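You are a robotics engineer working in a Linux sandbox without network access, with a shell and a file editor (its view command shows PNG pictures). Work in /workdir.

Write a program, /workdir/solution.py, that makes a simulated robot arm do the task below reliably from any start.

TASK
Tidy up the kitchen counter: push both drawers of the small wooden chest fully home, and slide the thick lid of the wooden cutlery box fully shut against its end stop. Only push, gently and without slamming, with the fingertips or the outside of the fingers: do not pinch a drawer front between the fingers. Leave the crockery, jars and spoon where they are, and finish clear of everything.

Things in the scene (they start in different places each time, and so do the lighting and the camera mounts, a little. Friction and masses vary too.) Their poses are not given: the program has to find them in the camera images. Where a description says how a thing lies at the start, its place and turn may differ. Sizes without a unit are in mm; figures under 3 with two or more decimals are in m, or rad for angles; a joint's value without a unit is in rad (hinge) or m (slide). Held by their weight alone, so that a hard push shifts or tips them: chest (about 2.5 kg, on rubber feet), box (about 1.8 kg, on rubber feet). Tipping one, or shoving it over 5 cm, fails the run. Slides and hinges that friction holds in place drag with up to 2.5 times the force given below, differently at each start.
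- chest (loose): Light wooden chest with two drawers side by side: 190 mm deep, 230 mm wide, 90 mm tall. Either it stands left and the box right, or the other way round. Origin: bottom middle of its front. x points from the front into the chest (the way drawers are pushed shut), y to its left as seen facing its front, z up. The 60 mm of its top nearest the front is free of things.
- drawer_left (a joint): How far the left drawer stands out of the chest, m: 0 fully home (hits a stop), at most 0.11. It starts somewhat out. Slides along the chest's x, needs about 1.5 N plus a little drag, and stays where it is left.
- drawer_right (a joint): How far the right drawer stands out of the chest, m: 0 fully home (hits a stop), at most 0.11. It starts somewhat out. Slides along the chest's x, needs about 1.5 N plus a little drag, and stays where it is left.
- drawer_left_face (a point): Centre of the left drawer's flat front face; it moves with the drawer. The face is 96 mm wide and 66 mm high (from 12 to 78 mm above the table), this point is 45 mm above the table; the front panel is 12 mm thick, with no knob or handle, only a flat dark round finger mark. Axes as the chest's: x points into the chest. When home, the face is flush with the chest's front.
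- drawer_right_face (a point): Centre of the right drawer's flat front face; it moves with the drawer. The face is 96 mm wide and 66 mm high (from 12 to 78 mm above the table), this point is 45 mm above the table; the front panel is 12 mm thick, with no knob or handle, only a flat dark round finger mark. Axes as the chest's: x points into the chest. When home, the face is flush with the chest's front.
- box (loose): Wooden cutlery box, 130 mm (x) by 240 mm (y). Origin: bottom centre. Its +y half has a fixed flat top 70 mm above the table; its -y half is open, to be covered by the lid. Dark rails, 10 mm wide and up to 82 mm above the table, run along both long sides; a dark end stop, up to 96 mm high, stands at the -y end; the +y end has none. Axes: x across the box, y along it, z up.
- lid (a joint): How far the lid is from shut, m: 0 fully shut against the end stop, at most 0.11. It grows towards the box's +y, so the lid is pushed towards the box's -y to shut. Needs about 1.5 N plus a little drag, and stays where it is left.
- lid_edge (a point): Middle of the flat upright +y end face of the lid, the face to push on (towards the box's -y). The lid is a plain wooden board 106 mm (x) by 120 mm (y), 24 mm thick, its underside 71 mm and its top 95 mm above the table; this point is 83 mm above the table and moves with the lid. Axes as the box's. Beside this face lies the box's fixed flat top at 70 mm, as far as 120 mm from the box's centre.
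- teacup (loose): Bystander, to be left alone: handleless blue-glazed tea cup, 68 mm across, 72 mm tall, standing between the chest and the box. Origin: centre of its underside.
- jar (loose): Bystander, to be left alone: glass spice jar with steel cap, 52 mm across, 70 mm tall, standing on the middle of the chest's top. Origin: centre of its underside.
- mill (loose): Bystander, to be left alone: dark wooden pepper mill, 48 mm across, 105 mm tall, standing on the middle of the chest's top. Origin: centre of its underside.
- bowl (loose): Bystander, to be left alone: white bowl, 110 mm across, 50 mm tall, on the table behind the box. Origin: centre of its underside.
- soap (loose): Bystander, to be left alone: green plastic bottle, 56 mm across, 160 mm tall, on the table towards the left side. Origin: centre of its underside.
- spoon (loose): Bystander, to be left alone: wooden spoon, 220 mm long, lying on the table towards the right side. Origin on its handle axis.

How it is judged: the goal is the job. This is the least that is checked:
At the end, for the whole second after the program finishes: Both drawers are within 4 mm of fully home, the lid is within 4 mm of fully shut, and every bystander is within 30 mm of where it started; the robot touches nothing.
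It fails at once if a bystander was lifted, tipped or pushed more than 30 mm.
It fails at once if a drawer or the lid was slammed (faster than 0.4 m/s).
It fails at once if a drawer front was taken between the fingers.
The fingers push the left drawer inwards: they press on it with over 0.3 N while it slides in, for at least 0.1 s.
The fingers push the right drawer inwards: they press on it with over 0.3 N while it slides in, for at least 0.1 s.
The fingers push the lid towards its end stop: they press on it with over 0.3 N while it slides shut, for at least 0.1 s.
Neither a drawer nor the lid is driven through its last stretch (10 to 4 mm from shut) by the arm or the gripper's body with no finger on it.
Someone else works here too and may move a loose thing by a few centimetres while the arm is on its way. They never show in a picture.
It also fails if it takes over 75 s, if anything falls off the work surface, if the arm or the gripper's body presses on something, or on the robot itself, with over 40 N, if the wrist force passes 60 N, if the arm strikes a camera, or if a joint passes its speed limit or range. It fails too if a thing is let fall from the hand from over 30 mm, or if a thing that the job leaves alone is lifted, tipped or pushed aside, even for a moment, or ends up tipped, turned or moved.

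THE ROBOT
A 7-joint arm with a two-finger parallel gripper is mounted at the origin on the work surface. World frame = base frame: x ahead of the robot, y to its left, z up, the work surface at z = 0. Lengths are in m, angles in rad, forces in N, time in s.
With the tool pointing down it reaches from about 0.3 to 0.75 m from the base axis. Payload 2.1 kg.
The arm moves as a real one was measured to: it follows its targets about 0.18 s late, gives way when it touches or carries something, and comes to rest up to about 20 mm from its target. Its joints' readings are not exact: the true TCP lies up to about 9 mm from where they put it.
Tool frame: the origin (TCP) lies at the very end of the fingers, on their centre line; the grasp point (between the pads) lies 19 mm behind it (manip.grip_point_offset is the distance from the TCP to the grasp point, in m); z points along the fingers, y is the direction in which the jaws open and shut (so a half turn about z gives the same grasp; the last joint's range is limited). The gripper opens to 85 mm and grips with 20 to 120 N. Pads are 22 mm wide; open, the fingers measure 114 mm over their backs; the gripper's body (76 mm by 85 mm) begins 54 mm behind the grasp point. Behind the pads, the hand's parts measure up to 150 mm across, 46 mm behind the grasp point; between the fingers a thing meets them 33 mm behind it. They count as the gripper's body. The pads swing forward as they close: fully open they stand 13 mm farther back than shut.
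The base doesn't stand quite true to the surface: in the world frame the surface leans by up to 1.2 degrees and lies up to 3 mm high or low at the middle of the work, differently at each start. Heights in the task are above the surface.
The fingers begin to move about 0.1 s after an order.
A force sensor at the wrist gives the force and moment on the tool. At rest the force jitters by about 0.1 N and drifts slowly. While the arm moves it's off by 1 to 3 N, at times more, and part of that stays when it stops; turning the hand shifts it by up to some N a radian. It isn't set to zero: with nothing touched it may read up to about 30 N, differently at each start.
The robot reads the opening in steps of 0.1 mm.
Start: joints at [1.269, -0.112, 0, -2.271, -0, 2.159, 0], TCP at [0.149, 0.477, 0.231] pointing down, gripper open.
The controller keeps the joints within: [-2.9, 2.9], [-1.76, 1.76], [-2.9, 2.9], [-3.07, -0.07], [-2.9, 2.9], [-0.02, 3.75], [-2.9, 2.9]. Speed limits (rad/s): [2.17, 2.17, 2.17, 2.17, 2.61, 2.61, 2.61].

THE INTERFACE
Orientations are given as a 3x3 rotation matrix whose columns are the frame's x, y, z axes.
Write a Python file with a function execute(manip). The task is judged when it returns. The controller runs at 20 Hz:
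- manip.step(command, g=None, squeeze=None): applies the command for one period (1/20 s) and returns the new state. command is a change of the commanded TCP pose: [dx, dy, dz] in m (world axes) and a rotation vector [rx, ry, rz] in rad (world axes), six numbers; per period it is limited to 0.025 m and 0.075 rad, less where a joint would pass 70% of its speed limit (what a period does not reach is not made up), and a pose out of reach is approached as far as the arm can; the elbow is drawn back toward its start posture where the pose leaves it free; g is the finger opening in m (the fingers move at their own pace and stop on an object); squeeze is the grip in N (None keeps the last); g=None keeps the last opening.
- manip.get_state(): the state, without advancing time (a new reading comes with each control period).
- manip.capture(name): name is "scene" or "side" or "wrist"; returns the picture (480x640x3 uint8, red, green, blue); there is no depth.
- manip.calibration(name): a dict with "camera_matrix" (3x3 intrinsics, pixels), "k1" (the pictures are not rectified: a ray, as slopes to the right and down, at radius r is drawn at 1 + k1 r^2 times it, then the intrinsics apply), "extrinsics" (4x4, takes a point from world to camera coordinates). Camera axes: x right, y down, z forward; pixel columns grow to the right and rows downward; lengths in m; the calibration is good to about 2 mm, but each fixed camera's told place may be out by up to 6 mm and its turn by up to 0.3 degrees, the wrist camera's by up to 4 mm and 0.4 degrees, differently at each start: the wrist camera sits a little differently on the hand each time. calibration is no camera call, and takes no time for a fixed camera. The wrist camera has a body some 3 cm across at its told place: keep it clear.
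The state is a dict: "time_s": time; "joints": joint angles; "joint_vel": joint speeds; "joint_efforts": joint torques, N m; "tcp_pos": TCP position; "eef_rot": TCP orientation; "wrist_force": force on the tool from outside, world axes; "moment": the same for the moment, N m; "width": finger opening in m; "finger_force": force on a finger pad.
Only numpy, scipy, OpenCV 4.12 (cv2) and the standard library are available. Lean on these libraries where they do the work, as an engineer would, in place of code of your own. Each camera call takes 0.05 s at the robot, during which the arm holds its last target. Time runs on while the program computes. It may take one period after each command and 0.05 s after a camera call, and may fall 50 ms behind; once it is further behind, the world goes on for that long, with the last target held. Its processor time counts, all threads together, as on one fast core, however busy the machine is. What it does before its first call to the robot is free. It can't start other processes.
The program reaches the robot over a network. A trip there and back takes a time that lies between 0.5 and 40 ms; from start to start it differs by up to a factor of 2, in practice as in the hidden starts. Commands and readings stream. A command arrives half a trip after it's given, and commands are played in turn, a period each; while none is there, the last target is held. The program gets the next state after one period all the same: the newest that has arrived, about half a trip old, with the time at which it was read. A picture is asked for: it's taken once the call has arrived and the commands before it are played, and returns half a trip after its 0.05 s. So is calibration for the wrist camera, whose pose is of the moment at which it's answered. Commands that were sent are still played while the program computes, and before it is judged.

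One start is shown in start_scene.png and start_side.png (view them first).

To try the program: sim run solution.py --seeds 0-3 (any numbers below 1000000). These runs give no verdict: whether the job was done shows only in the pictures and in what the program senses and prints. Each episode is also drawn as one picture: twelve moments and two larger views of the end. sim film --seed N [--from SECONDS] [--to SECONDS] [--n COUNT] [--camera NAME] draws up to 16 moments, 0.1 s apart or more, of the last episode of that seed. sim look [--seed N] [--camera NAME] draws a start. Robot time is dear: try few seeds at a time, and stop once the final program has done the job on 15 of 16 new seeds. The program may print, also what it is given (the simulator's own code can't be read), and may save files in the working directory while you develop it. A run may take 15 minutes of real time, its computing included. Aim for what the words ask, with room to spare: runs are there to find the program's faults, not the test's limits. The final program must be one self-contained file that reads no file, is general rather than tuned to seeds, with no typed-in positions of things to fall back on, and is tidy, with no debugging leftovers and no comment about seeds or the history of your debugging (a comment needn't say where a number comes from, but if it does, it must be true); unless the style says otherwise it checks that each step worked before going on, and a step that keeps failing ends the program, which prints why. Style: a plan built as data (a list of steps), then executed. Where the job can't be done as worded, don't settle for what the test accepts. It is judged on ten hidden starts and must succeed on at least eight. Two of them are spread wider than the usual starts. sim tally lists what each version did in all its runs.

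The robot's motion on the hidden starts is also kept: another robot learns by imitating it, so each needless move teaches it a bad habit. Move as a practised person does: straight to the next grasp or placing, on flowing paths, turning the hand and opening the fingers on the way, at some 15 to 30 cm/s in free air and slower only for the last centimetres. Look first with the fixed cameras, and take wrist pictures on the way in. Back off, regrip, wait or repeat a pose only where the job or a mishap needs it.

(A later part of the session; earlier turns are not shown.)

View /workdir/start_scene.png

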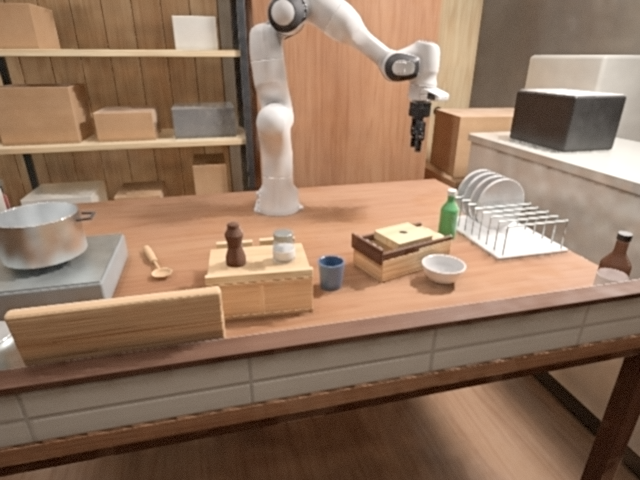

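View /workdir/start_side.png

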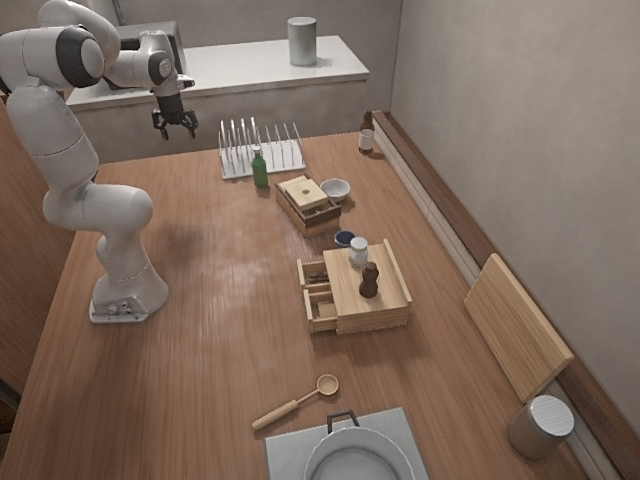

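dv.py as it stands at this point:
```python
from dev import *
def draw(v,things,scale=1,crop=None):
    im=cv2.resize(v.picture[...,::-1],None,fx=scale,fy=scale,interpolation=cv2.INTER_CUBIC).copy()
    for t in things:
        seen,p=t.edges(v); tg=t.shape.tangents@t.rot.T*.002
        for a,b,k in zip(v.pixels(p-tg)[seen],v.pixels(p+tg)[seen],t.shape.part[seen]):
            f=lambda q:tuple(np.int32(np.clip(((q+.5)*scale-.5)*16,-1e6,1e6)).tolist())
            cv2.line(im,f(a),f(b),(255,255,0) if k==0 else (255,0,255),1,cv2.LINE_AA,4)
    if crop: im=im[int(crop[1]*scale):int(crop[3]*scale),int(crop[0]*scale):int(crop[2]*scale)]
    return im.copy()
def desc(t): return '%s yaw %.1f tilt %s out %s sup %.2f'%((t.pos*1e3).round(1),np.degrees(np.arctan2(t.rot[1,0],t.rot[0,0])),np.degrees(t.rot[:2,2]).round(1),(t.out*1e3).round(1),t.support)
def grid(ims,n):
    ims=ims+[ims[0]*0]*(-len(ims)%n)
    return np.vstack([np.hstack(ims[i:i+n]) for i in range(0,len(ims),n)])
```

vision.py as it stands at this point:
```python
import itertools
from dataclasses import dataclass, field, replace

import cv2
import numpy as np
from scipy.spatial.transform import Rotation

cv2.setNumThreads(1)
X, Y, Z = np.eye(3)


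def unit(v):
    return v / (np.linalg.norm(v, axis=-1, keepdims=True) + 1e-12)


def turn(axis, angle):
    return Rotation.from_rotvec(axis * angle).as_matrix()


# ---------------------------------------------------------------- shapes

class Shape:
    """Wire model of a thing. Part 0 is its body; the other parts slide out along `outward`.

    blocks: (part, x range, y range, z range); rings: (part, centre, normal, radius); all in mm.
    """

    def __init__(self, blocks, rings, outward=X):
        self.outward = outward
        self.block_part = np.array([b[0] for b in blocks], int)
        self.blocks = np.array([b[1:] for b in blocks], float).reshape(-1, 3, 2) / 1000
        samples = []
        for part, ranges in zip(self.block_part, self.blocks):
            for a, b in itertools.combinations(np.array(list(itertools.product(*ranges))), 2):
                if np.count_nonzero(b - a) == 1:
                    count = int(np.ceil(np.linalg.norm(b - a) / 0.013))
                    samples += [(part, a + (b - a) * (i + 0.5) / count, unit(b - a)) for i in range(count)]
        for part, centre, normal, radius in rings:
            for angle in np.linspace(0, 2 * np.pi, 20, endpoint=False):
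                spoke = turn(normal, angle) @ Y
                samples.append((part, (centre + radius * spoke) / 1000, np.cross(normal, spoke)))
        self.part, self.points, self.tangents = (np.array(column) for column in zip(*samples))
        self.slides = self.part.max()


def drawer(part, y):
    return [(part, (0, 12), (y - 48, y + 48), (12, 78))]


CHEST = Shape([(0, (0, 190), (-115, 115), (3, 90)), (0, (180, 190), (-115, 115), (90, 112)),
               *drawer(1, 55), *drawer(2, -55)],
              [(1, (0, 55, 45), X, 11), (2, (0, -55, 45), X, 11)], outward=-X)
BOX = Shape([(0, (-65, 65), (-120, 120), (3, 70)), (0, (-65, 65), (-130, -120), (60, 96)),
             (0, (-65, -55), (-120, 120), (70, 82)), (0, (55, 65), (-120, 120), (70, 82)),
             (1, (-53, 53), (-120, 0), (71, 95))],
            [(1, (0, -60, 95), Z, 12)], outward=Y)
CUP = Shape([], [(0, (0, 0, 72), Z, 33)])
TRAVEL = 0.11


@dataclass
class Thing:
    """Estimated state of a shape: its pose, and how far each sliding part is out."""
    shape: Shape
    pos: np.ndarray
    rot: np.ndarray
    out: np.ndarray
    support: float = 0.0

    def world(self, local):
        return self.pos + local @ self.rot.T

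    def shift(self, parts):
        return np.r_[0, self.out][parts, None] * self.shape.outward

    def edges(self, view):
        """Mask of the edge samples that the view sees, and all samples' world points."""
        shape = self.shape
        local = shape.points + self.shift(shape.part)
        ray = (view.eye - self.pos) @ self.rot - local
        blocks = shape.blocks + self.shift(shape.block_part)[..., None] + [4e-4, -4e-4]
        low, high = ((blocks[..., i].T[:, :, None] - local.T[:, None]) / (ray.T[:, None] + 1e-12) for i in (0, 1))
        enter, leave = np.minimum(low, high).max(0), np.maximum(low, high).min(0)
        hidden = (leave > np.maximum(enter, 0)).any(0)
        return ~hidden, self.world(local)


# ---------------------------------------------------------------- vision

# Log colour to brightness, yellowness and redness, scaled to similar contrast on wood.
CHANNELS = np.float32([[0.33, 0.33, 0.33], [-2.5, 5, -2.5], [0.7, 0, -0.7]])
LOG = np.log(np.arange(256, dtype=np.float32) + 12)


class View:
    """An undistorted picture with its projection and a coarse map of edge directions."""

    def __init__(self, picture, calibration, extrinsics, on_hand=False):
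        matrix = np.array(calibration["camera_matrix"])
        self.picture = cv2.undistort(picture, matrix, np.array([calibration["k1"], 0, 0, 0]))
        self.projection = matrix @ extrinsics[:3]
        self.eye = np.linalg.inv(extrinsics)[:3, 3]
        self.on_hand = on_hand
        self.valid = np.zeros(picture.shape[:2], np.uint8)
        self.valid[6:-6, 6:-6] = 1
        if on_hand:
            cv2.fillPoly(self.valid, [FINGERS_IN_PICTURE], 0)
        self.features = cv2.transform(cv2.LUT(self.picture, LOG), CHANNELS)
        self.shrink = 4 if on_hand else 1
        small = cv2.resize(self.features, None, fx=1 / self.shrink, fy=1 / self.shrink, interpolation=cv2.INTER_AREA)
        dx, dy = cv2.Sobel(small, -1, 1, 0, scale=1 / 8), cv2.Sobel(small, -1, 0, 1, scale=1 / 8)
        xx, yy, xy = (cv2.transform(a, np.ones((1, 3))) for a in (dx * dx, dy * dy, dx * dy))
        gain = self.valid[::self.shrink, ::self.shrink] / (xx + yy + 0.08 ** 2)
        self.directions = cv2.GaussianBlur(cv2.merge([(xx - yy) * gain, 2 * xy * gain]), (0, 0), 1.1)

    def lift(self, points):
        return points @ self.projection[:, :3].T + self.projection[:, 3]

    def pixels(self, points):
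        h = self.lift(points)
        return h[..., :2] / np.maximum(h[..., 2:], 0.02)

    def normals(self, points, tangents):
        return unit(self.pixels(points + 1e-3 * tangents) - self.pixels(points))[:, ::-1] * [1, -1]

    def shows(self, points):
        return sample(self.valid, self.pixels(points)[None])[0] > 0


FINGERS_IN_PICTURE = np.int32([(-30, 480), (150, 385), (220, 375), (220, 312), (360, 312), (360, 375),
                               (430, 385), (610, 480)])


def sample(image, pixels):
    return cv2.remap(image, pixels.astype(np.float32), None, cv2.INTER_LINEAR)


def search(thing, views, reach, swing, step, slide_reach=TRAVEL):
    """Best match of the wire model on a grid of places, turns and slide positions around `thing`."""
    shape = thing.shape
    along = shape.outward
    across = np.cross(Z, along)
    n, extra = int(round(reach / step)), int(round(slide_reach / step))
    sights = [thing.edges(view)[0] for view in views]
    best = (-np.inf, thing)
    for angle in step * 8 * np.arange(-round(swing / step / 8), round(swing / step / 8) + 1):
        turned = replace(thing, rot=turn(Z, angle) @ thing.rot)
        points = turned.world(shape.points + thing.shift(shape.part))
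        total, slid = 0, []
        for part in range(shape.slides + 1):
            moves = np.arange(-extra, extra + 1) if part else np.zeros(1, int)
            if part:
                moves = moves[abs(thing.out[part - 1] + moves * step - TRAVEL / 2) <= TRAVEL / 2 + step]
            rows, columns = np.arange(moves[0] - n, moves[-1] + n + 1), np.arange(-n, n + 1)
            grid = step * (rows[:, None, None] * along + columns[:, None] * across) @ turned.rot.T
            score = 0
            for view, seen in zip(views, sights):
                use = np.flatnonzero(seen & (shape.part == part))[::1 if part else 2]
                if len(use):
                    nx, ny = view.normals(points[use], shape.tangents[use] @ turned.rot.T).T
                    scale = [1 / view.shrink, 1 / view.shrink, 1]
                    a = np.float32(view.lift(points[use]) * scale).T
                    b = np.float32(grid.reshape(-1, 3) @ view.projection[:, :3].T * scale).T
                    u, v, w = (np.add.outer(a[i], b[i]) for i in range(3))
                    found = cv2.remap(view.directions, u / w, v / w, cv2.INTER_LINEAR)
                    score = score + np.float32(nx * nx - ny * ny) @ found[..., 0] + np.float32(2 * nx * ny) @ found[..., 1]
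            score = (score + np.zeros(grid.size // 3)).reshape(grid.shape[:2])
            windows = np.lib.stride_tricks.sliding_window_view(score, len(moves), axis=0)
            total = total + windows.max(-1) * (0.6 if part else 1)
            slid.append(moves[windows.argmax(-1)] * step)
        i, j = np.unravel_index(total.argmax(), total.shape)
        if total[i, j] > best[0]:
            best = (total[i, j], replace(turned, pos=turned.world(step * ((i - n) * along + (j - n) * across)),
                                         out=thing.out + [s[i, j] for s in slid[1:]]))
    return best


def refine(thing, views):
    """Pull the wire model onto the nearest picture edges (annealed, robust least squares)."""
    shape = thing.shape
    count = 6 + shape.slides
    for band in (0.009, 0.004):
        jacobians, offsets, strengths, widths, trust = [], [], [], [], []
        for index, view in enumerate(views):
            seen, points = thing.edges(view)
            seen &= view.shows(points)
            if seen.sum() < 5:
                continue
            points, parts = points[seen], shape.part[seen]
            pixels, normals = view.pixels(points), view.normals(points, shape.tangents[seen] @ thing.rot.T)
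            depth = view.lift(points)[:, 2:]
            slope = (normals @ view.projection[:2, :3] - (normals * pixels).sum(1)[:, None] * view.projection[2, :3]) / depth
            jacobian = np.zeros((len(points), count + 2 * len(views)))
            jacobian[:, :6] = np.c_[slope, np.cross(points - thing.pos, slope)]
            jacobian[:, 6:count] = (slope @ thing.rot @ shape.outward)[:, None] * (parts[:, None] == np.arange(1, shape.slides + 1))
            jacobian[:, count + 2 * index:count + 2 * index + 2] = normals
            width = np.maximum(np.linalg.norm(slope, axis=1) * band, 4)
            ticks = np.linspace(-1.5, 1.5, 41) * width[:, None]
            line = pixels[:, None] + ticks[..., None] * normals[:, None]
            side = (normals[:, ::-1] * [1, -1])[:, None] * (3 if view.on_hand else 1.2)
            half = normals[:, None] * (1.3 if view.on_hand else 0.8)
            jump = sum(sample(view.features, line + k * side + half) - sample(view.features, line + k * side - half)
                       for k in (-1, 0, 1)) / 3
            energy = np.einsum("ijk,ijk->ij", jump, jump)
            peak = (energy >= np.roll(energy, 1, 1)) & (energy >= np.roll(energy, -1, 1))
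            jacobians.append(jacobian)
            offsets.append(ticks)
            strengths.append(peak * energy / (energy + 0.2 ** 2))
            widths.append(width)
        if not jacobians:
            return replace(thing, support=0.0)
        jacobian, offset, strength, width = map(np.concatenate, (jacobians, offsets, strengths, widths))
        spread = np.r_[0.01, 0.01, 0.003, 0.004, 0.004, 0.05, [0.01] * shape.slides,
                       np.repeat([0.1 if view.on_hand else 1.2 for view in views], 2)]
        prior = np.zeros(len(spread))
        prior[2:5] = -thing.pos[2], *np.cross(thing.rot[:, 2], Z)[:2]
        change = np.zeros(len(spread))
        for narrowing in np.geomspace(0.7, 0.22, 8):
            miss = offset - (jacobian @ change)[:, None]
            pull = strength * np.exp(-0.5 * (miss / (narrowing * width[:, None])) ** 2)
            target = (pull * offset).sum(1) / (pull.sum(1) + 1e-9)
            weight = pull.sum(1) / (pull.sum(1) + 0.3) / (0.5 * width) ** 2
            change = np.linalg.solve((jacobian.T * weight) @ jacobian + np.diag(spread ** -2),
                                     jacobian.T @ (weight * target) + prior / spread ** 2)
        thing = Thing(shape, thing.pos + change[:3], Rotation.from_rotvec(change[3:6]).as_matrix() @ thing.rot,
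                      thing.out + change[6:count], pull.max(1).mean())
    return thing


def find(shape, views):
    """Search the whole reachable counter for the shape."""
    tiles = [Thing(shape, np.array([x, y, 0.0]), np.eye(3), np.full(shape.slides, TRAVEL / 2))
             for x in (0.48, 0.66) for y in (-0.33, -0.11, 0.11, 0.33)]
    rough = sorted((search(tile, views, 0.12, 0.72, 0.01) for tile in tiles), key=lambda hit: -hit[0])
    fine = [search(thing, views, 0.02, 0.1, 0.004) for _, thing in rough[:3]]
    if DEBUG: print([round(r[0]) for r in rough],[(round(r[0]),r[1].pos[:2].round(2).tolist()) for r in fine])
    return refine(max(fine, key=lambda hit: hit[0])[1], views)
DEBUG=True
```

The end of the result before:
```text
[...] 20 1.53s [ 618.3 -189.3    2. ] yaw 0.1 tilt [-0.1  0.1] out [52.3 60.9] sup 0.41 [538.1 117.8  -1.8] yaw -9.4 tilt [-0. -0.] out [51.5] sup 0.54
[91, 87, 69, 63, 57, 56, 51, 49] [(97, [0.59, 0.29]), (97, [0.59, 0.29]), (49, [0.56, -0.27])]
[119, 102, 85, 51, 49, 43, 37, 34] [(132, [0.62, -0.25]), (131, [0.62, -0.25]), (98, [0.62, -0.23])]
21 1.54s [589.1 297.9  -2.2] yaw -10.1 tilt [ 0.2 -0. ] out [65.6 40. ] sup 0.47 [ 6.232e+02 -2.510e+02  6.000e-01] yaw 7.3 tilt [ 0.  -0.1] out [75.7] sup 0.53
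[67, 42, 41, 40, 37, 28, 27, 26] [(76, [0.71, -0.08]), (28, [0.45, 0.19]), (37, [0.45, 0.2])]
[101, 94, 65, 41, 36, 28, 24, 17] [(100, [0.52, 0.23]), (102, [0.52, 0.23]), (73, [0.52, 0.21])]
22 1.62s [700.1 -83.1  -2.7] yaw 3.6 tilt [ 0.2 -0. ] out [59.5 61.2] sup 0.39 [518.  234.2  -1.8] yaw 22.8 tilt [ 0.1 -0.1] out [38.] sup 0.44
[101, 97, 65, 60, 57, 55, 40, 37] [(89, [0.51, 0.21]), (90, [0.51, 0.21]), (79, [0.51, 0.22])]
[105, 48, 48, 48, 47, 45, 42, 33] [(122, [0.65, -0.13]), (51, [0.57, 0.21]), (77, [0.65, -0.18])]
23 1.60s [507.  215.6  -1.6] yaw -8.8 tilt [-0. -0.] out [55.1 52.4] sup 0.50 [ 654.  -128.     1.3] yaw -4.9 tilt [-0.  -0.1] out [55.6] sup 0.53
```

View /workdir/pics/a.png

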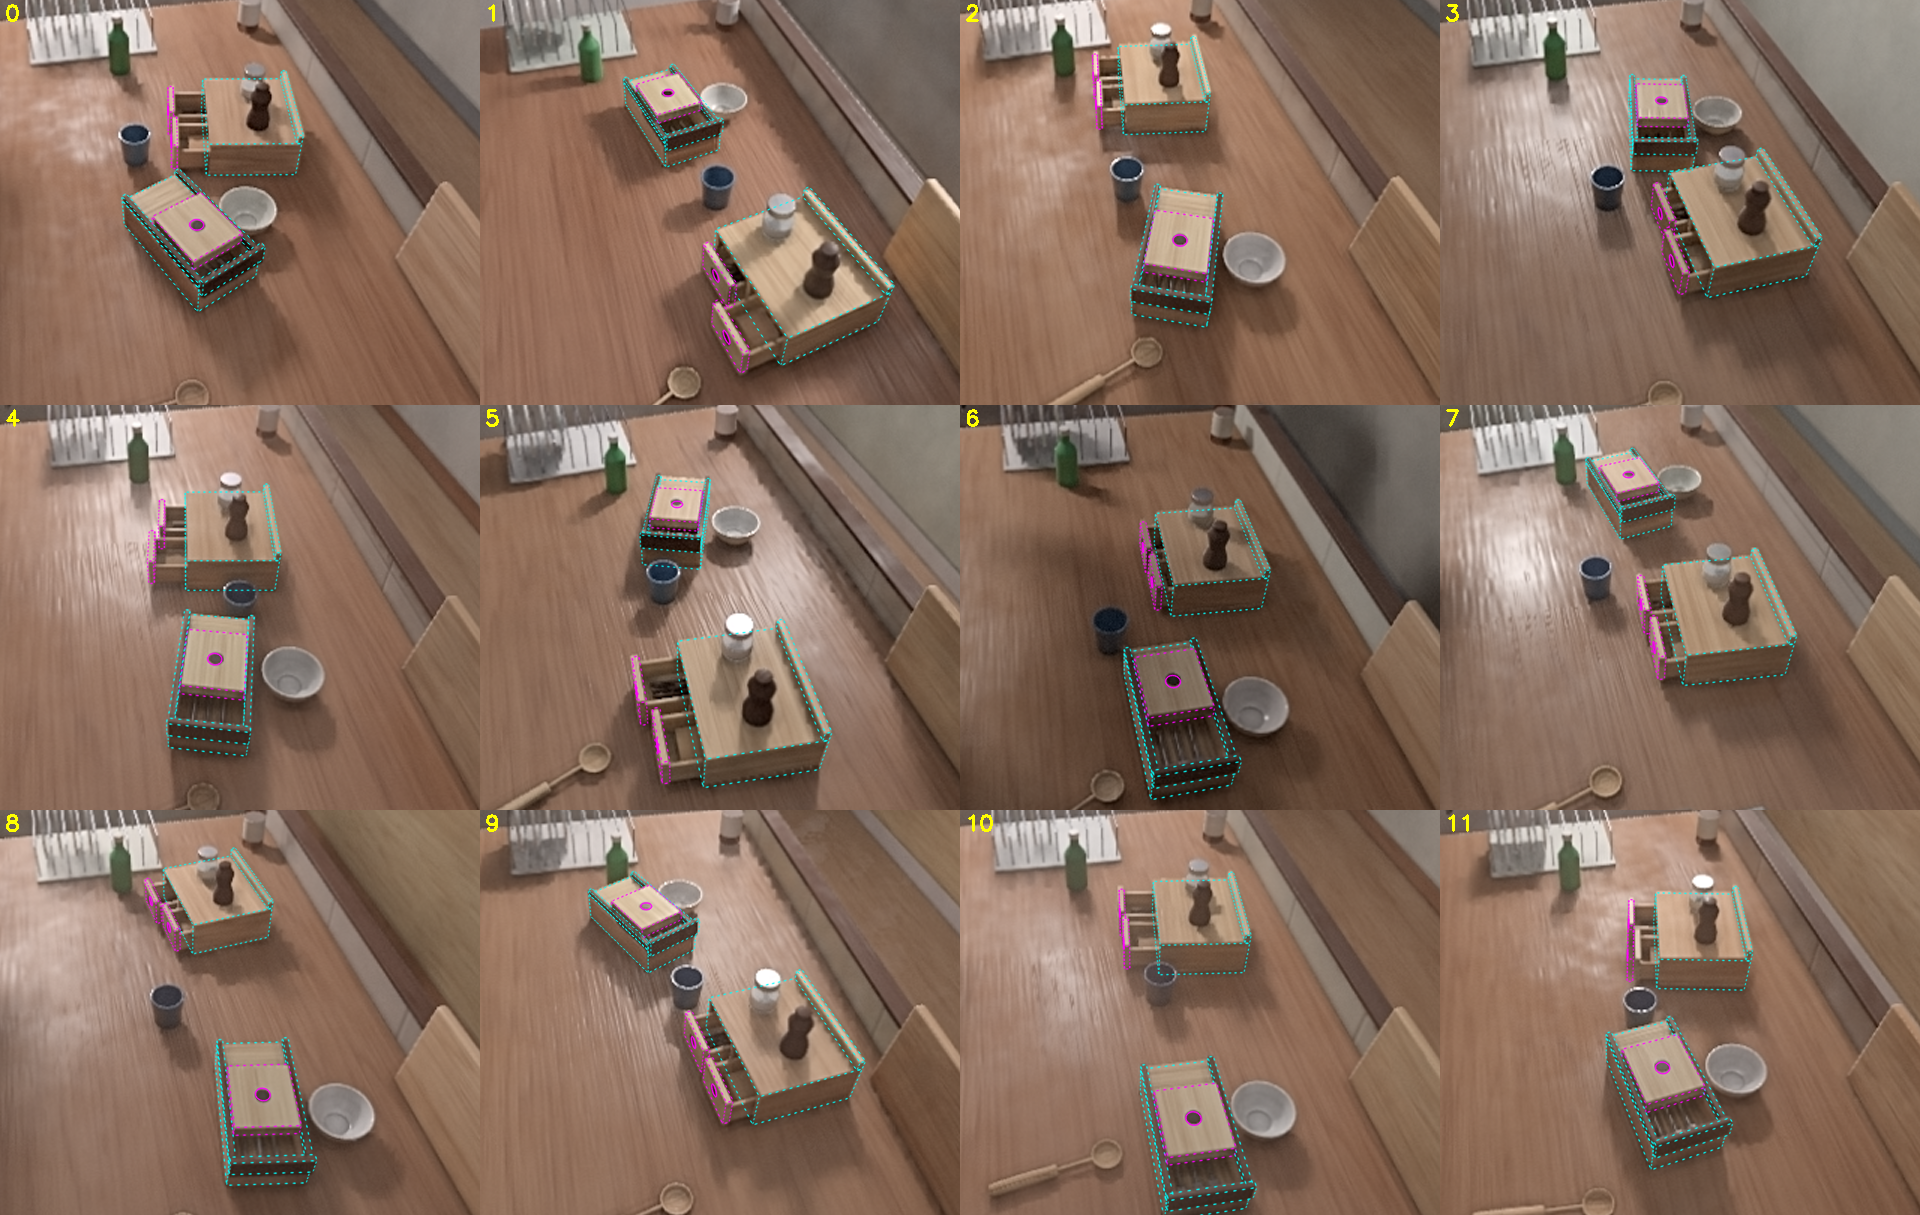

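```bash
cd /workdir; cat > t5.py <<'E'
from dv import *
from vision import *
import time
d=pickle.load(open('data/f0.pkl','rb'))
def T(s):
    M=np.eye(4);M[:3,:3]=s['eef_rot'];M[:3,3]=s['tcp_pos'];return M
mount=d['wrist'][1]['extrinsics']@T(d['state'])
V=[View(*d[c],d[c][1]['extrinsics']) for c in ('side','scene')]
C,B=[find(sh,V) for sh in (CHEST,BOX)];print(desc(C),desc(B))
ims=[]
for k,t in ((0,C),(1,C),(2,C),(3,C),(3,C),(4,C),(6,B),(6,B),(7,B)):
    im,cal,a,b,c=d['pics'][k]
    first=len(ims) in (3,6)
    t0=time.time();v=View(im,cal,mount@np.linalg.inv(T(a if first else b)),True);t1=time.time()
    sc,t=search(t,[v],.05,.2,.006,.024);t2=time.time()
    t=refine(t,[v]);t3=time.time()
    print(k,round(sc),desc(t),np.round([t1-t0,t2-t1,t3-t2],3));ims.append(draw(v,[t],1.5))
cv2.imwrite('pics/a.png',grid([ims[i] for i in (1,4,7,8)],2))
E
OMP_NUM_THREADS=1 python3 t5.py
```

View /workdir/pics/a.png

```text
[64, 63, 58, 55, 50, 40, 33, 28] [(63, [0.62, 0.17]), (62, [0.57, 0.18]), (50, [0.58, 0.18])]
[104, 68, 54, 49, 42, 41, 37, 35] [(112, [0.52, -0.13]), (84, [0.52, -0.15]), (90, [0.51, -0.13])]
[621.4 165.5   2.9] yaw -11.4 tilt [ 0.  -0.1] out [80.3 73.6] sup 0.41 [ 514.5 -132.8    2. ] yaw 22.9 tilt [ 0.1 -0.1] out [35.2] sup 0.52
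0 28 [644.6 160.4   2.9] yaw -14.5 tilt [-0. -0.] out [77.1 69.8] sup 0.39 [0.008 0.03  0.011]
1 28 [640.  169.7   8.9] yaw -12.6 tilt [ 0.  -0.1] out [78.7 75.3] sup 0.38 [0.013 0.039 0.014]
2 19 [630.2 169.5   2.8] yaw -17.7 tilt [ 0. -0.] out [63.9 94.9] sup 0.28 [0.013 0.026 0.008]
3 20 [ 6.372e+02  1.883e+02 -3.000e-01] yaw -3.5 tilt [0. 0.] out [48.1 62.4] sup 0.40 [0.046 0.038 0.011]
3 20 [662.6 176.8   2.4] yaw -5.7 tilt [ 0. -0.] out [80.2 92.8] sup 0.39 [0.052 0.035 0.007]
4 29 [621.  166.8   2.6] yaw -10.9 tilt [-0. -0.] out [52.8 48.3] sup 0.42 [0.009 0.043 0.015]
6 55 [ 527.9 -135.1    5.7] yaw 21.6 tilt [-0.1 -0. ] out [34.8] sup 0.63 [0.017 0.032 0.015]
6 55 [ 527.8 -135.2    5.7] yaw 21.6 tilt [-0.1 -0. ] out [34.8] sup 0.63 [0.044 0.026 0.017]
7 35 [ 530.7 -142.1    3.1] yaw 22.5 tilt [-0.1 -0. ] out [42.2] sup 0.53 [0.048 0.033 0.012]
```

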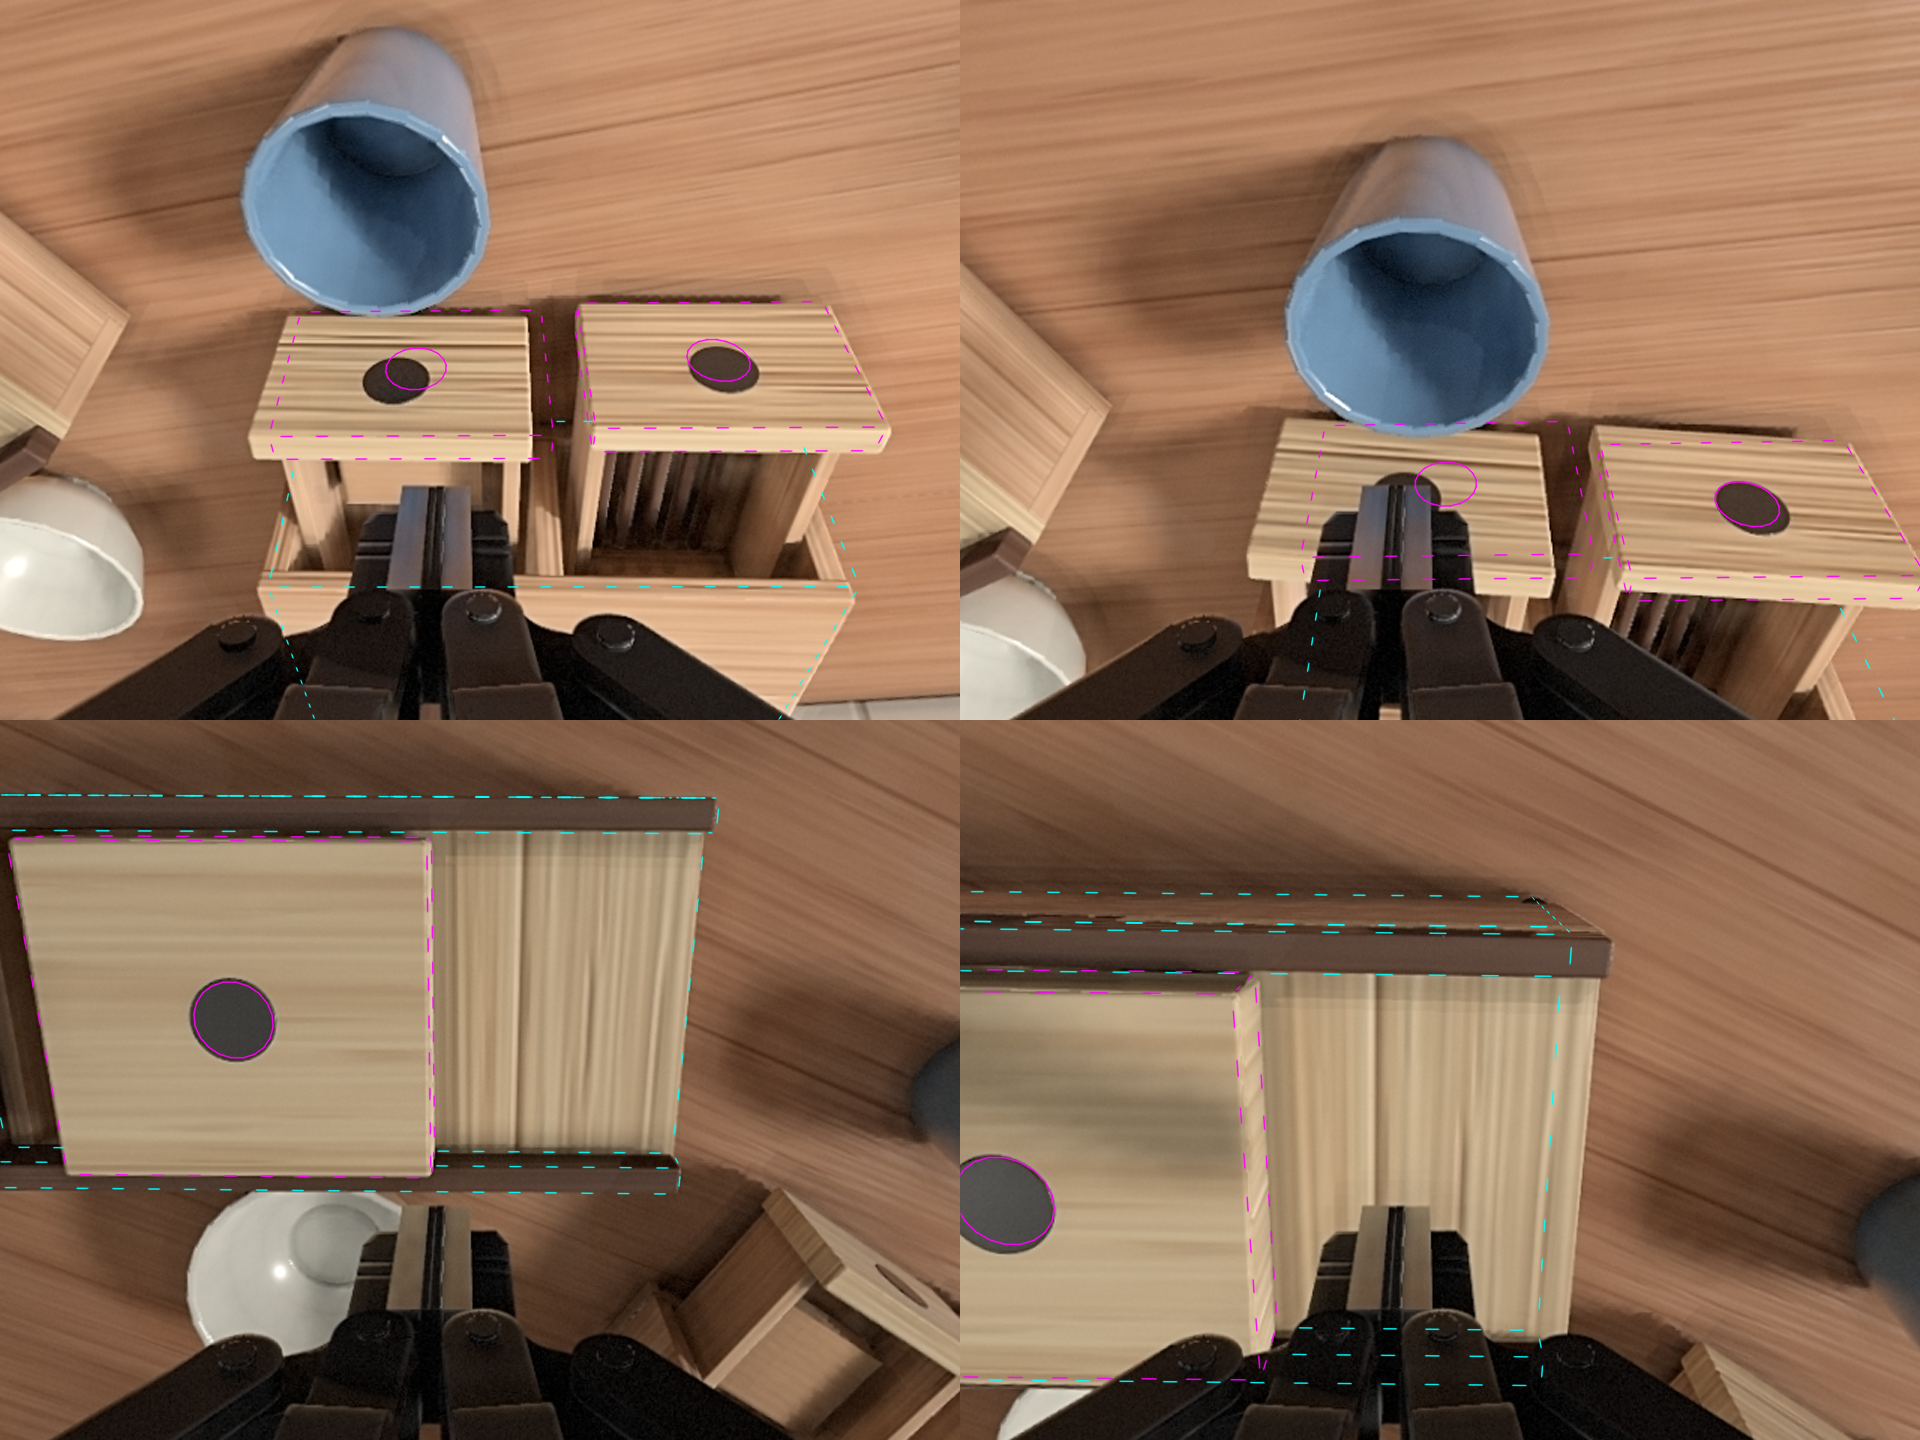

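```bash
cd /workdir; cat > t6.py <<'E'
from dv import *
from scipy.optimize import least_squares
from scipy.spatial.transform import Rotation as Ro
d=pickle.load(open('data/f0.pkl','rb'));cal=d['pics'][1][1]
px=np.array([(124,123),(444,124),(76,280),(448,283),(81,309),(447,314),(268,207),(512,107),(831,110),(530,266),(904,268),(531,298),(896,297),(700,192),(90,475),(853,478)])/2+[130-.25,150-.25]
def pts(p):
    dl,dr,c,w,mz=p[6:];o=[]
    for dd,y in ((dr,-c),(dl,c)):
        o+=[(-dd,y-48,12),(-dd,y+48,12),(-dd,y-48,78),(-dd,y+48,78),(12-dd,y-48,78),(12-dd,y+48,78),(-dd,y,mz)]
    return np.array(o+[(0,-w,90),(0,w,90)])/1e3
W=lambda p,q:Ro.from_rotvec(p[3:6]).apply(q)+p[:3]
r=least_squares(lambda p:(proj(cal,W(p,pts(p)))-px).ravel(),[.63,.165,0,0,0,-.2,80,74,55,115,45],x_scale=[1e-3]*6+[1]*5)
np.set_printoptions(precision=4,suppress=True);print(r.x,r.fun.round(1));p=r.x
def back(u,ax,val):
    def q(a): return np.insert(a,ax,val)
    s=least_squares(lambda a:proj(cal,W(p,q(a)/1e3))-(np.array(u)/2+[129.75,149.75]),[0,0]);return q(s.x).round(1)
for n,u in dict(plate=(700,462),wall_in=(818,460),wall_out=(845,460),div1=(441,460),div2=(489,460),mk1=(224,207),mk2=(312,207)).items(): print(n,back(u,0,-p[7] if n[:2]=='mk' else 0))
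for z in (66,70,74): print(z,[back(u,2,z) for u in ((120,314),(143,314),(412,318),(433,318),(526,302),(545,302),(820,302),(840,302))])
print([back(u,0,0) for u in ((150,422),(172,422),(787,414),(770,414))])
E
python3 t6.py
```

```text
[  0.6379   0.168    0.0143   0.0181  -0.0481  -0.2176  77.2881  70.7915
  58.2886 112.7458  49.8617] [ 0.4 -0.4 -1.2 -0.2 -1.4 -0.8  0.3  0.2  0.6  0.5 -0.1  0.8  0.6 -0.
 -0.  -0.3 -0.8 -0.1  1.4 -0.1  1.3 -1.  -1.2  0.5 -1.9  0.7  0.3 -0.
  0.8 -0.4  0.8  0.6]
plate [ 0.  67.  82.8]
wall_in [  0.  103.3  82.9]
wall_out [  0.  111.7  83.1]
div1 [ 0.  -9.8 82.1]
div2 [ 0.   4.3 82. ]
mk1 [-70.8 -70.7  50. ]
mk2 [-70.8 -46.6  49.7]
66 [array([ -44.2, -101. ,   66. ]), array([-44.4, -94.4,  66. ]), array([-44.4, -19. ,  66. ]), array([-44.5, -13.2,  66. ]), array([-51.3,  11.9,  66. ]), array([-51.3,  17.1,  66. ]), array([-51.3,  93.9,  66. ]), array([-51.2,  99.8,  66. ])]
70 [array([-48.7, -99.5,  70. ]), array([-48.9, -92.9,  70. ]), array([-48.9, -19.1,  70. ]), array([-48.9, -13.4,  70. ]), array([-55.6,  11.2,  70. ]), array([-55.6,  16.2,  70. ]), array([-55.6,  91.5,  70. ]), array([-55.5,  97.3,  70. ])]
74 [array([-53.1, -97.9,  74. ]), array([-53.3, -91.5,  74. ]), array([-53.3, -19.2,  74. ]), array([-53.4, -13.6,  74. ]), array([-59.9,  10.5,  74. ]), array([-59.9,  15.4,  74. ]), array([-59.9,  89.1,  74. ]), array([-59.8,  94.7,  74. ])]
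[array([  0. , -98.6,  70.4]), array([  0. , -91.7,  70.2]), array([ 0. , 98.1, 65.6]), array([ 0. , 92.6, 65.5])]
```

```bash
cd /workdir; python3 - <<'E'
s=open('vision.py').read()
s=s.replace("return [(part, (0, 12), (y - 48, y + 48), (12, 78))]","return [(part, (0, 12), (y - 48, y + 48), (12, 78)),\n            (part, (12, 110), (y - 43, y - 37), (14, 67)), (part, (12, 110), (y + 37, y + 43), (14, 67))]")
s=s.replace("*drawer(1, 55), *drawer(2, -55)","*drawer(1, 57.5), *drawer(2, -57.5)").replace("[(1, (0, 55, 45), X, 11), (2, (0, -55, 45), X, 11)]","[(1, (0, 57.5, 49), X, 12), (2, (0, -57.5, 49), X, 12)]")
s=s.replace("Z, 12)], outward=Y","Z, 13)], outward=Y")
s=s.replace("self.shrink = 4 if on_hand else 1","self.shrink = (8 if self.eye[2] < 0.3 else 5) if on_hand else 1")
s=s.replace("0.01, 0.01, 0.003,","0.01, 0.01, 0.008,").replace("for band in (0.009, 0.004)","for band in (0.012, 0.006, 0.003)")
open('vision.py','w').write(s)
E
OMP_NUM_THREADS=1 python3 t5.py
```

View /workdir/pics/a.png

```text
[76, 75, 67, 53, 51, 37, 35, 28] [(92, [0.63, 0.17]), (85, [0.62, 0.16]), (58, [0.57, 0.18])]
[104, 67, 54, 49, 42, 40, 37, 35] [(112, [0.52, -0.13]), (84, [0.52, -0.15]), (89, [0.51, -0.13])]
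[621.5 164.1   5.2] yaw -11.2 tilt [ 0.  -0.1] out [79.1 72.8] sup 0.42 [ 514.5 -133.2    3.6] yaw 22.9 tilt [ 0.1 -0.1] out [35.] sup 0.52
0 38 [639.6 163.2  14.5] yaw -13.0 tilt [-0.1 -0. ] out [80.5 75.9] sup 0.51 [0.006 0.021 0.013]
1 43 [637.8 167.4  12.4] yaw -12.0 tilt [-0.1 -0. ] out [79.2 75.8] sup 0.52 [0.01  0.036 0.023]
2 20 [614.4 166.3  13.7] yaw -17.0 tilt [-0. -0.] out [ 65.7 112.2] sup 0.35 [0.01  0.034 0.013]
3 27 [651.3 161.4  12.1] yaw -13.9 tilt [-0. -0.] out [94.8 86.3] sup 0.62 [0.006 0.025 0.011]
3 26 [642.1 158.5  14.9] yaw -12.9 tilt [ 0. -0.] out [86.  77.6] sup 0.65 [0.008 0.024 0.011]
4 37 [615.3 166.8   7.4] yaw -12.7 tilt [-0.1  0. ] out [51.2 44.1] sup 0.57 [0.022 0.037 0.018]
6 57 [ 527.9 -135.2    6.5] yaw 21.6 tilt [-0.1 -0. ] out [35.2] sup 0.63 [0.032 0.017 0.015]
6 56 [ 527.9 -135.4    6.4] yaw 21.6 tilt [-0.1 -0. ] out [35.1] sup 0.63 [0.032 0.016 0.015]
7 36 [ 529.2 -141.8    6.9] yaw 22.0 tilt [-0. -0.] out [42.2] sup 0.53 [0.006 0.019 0.01 ]
```

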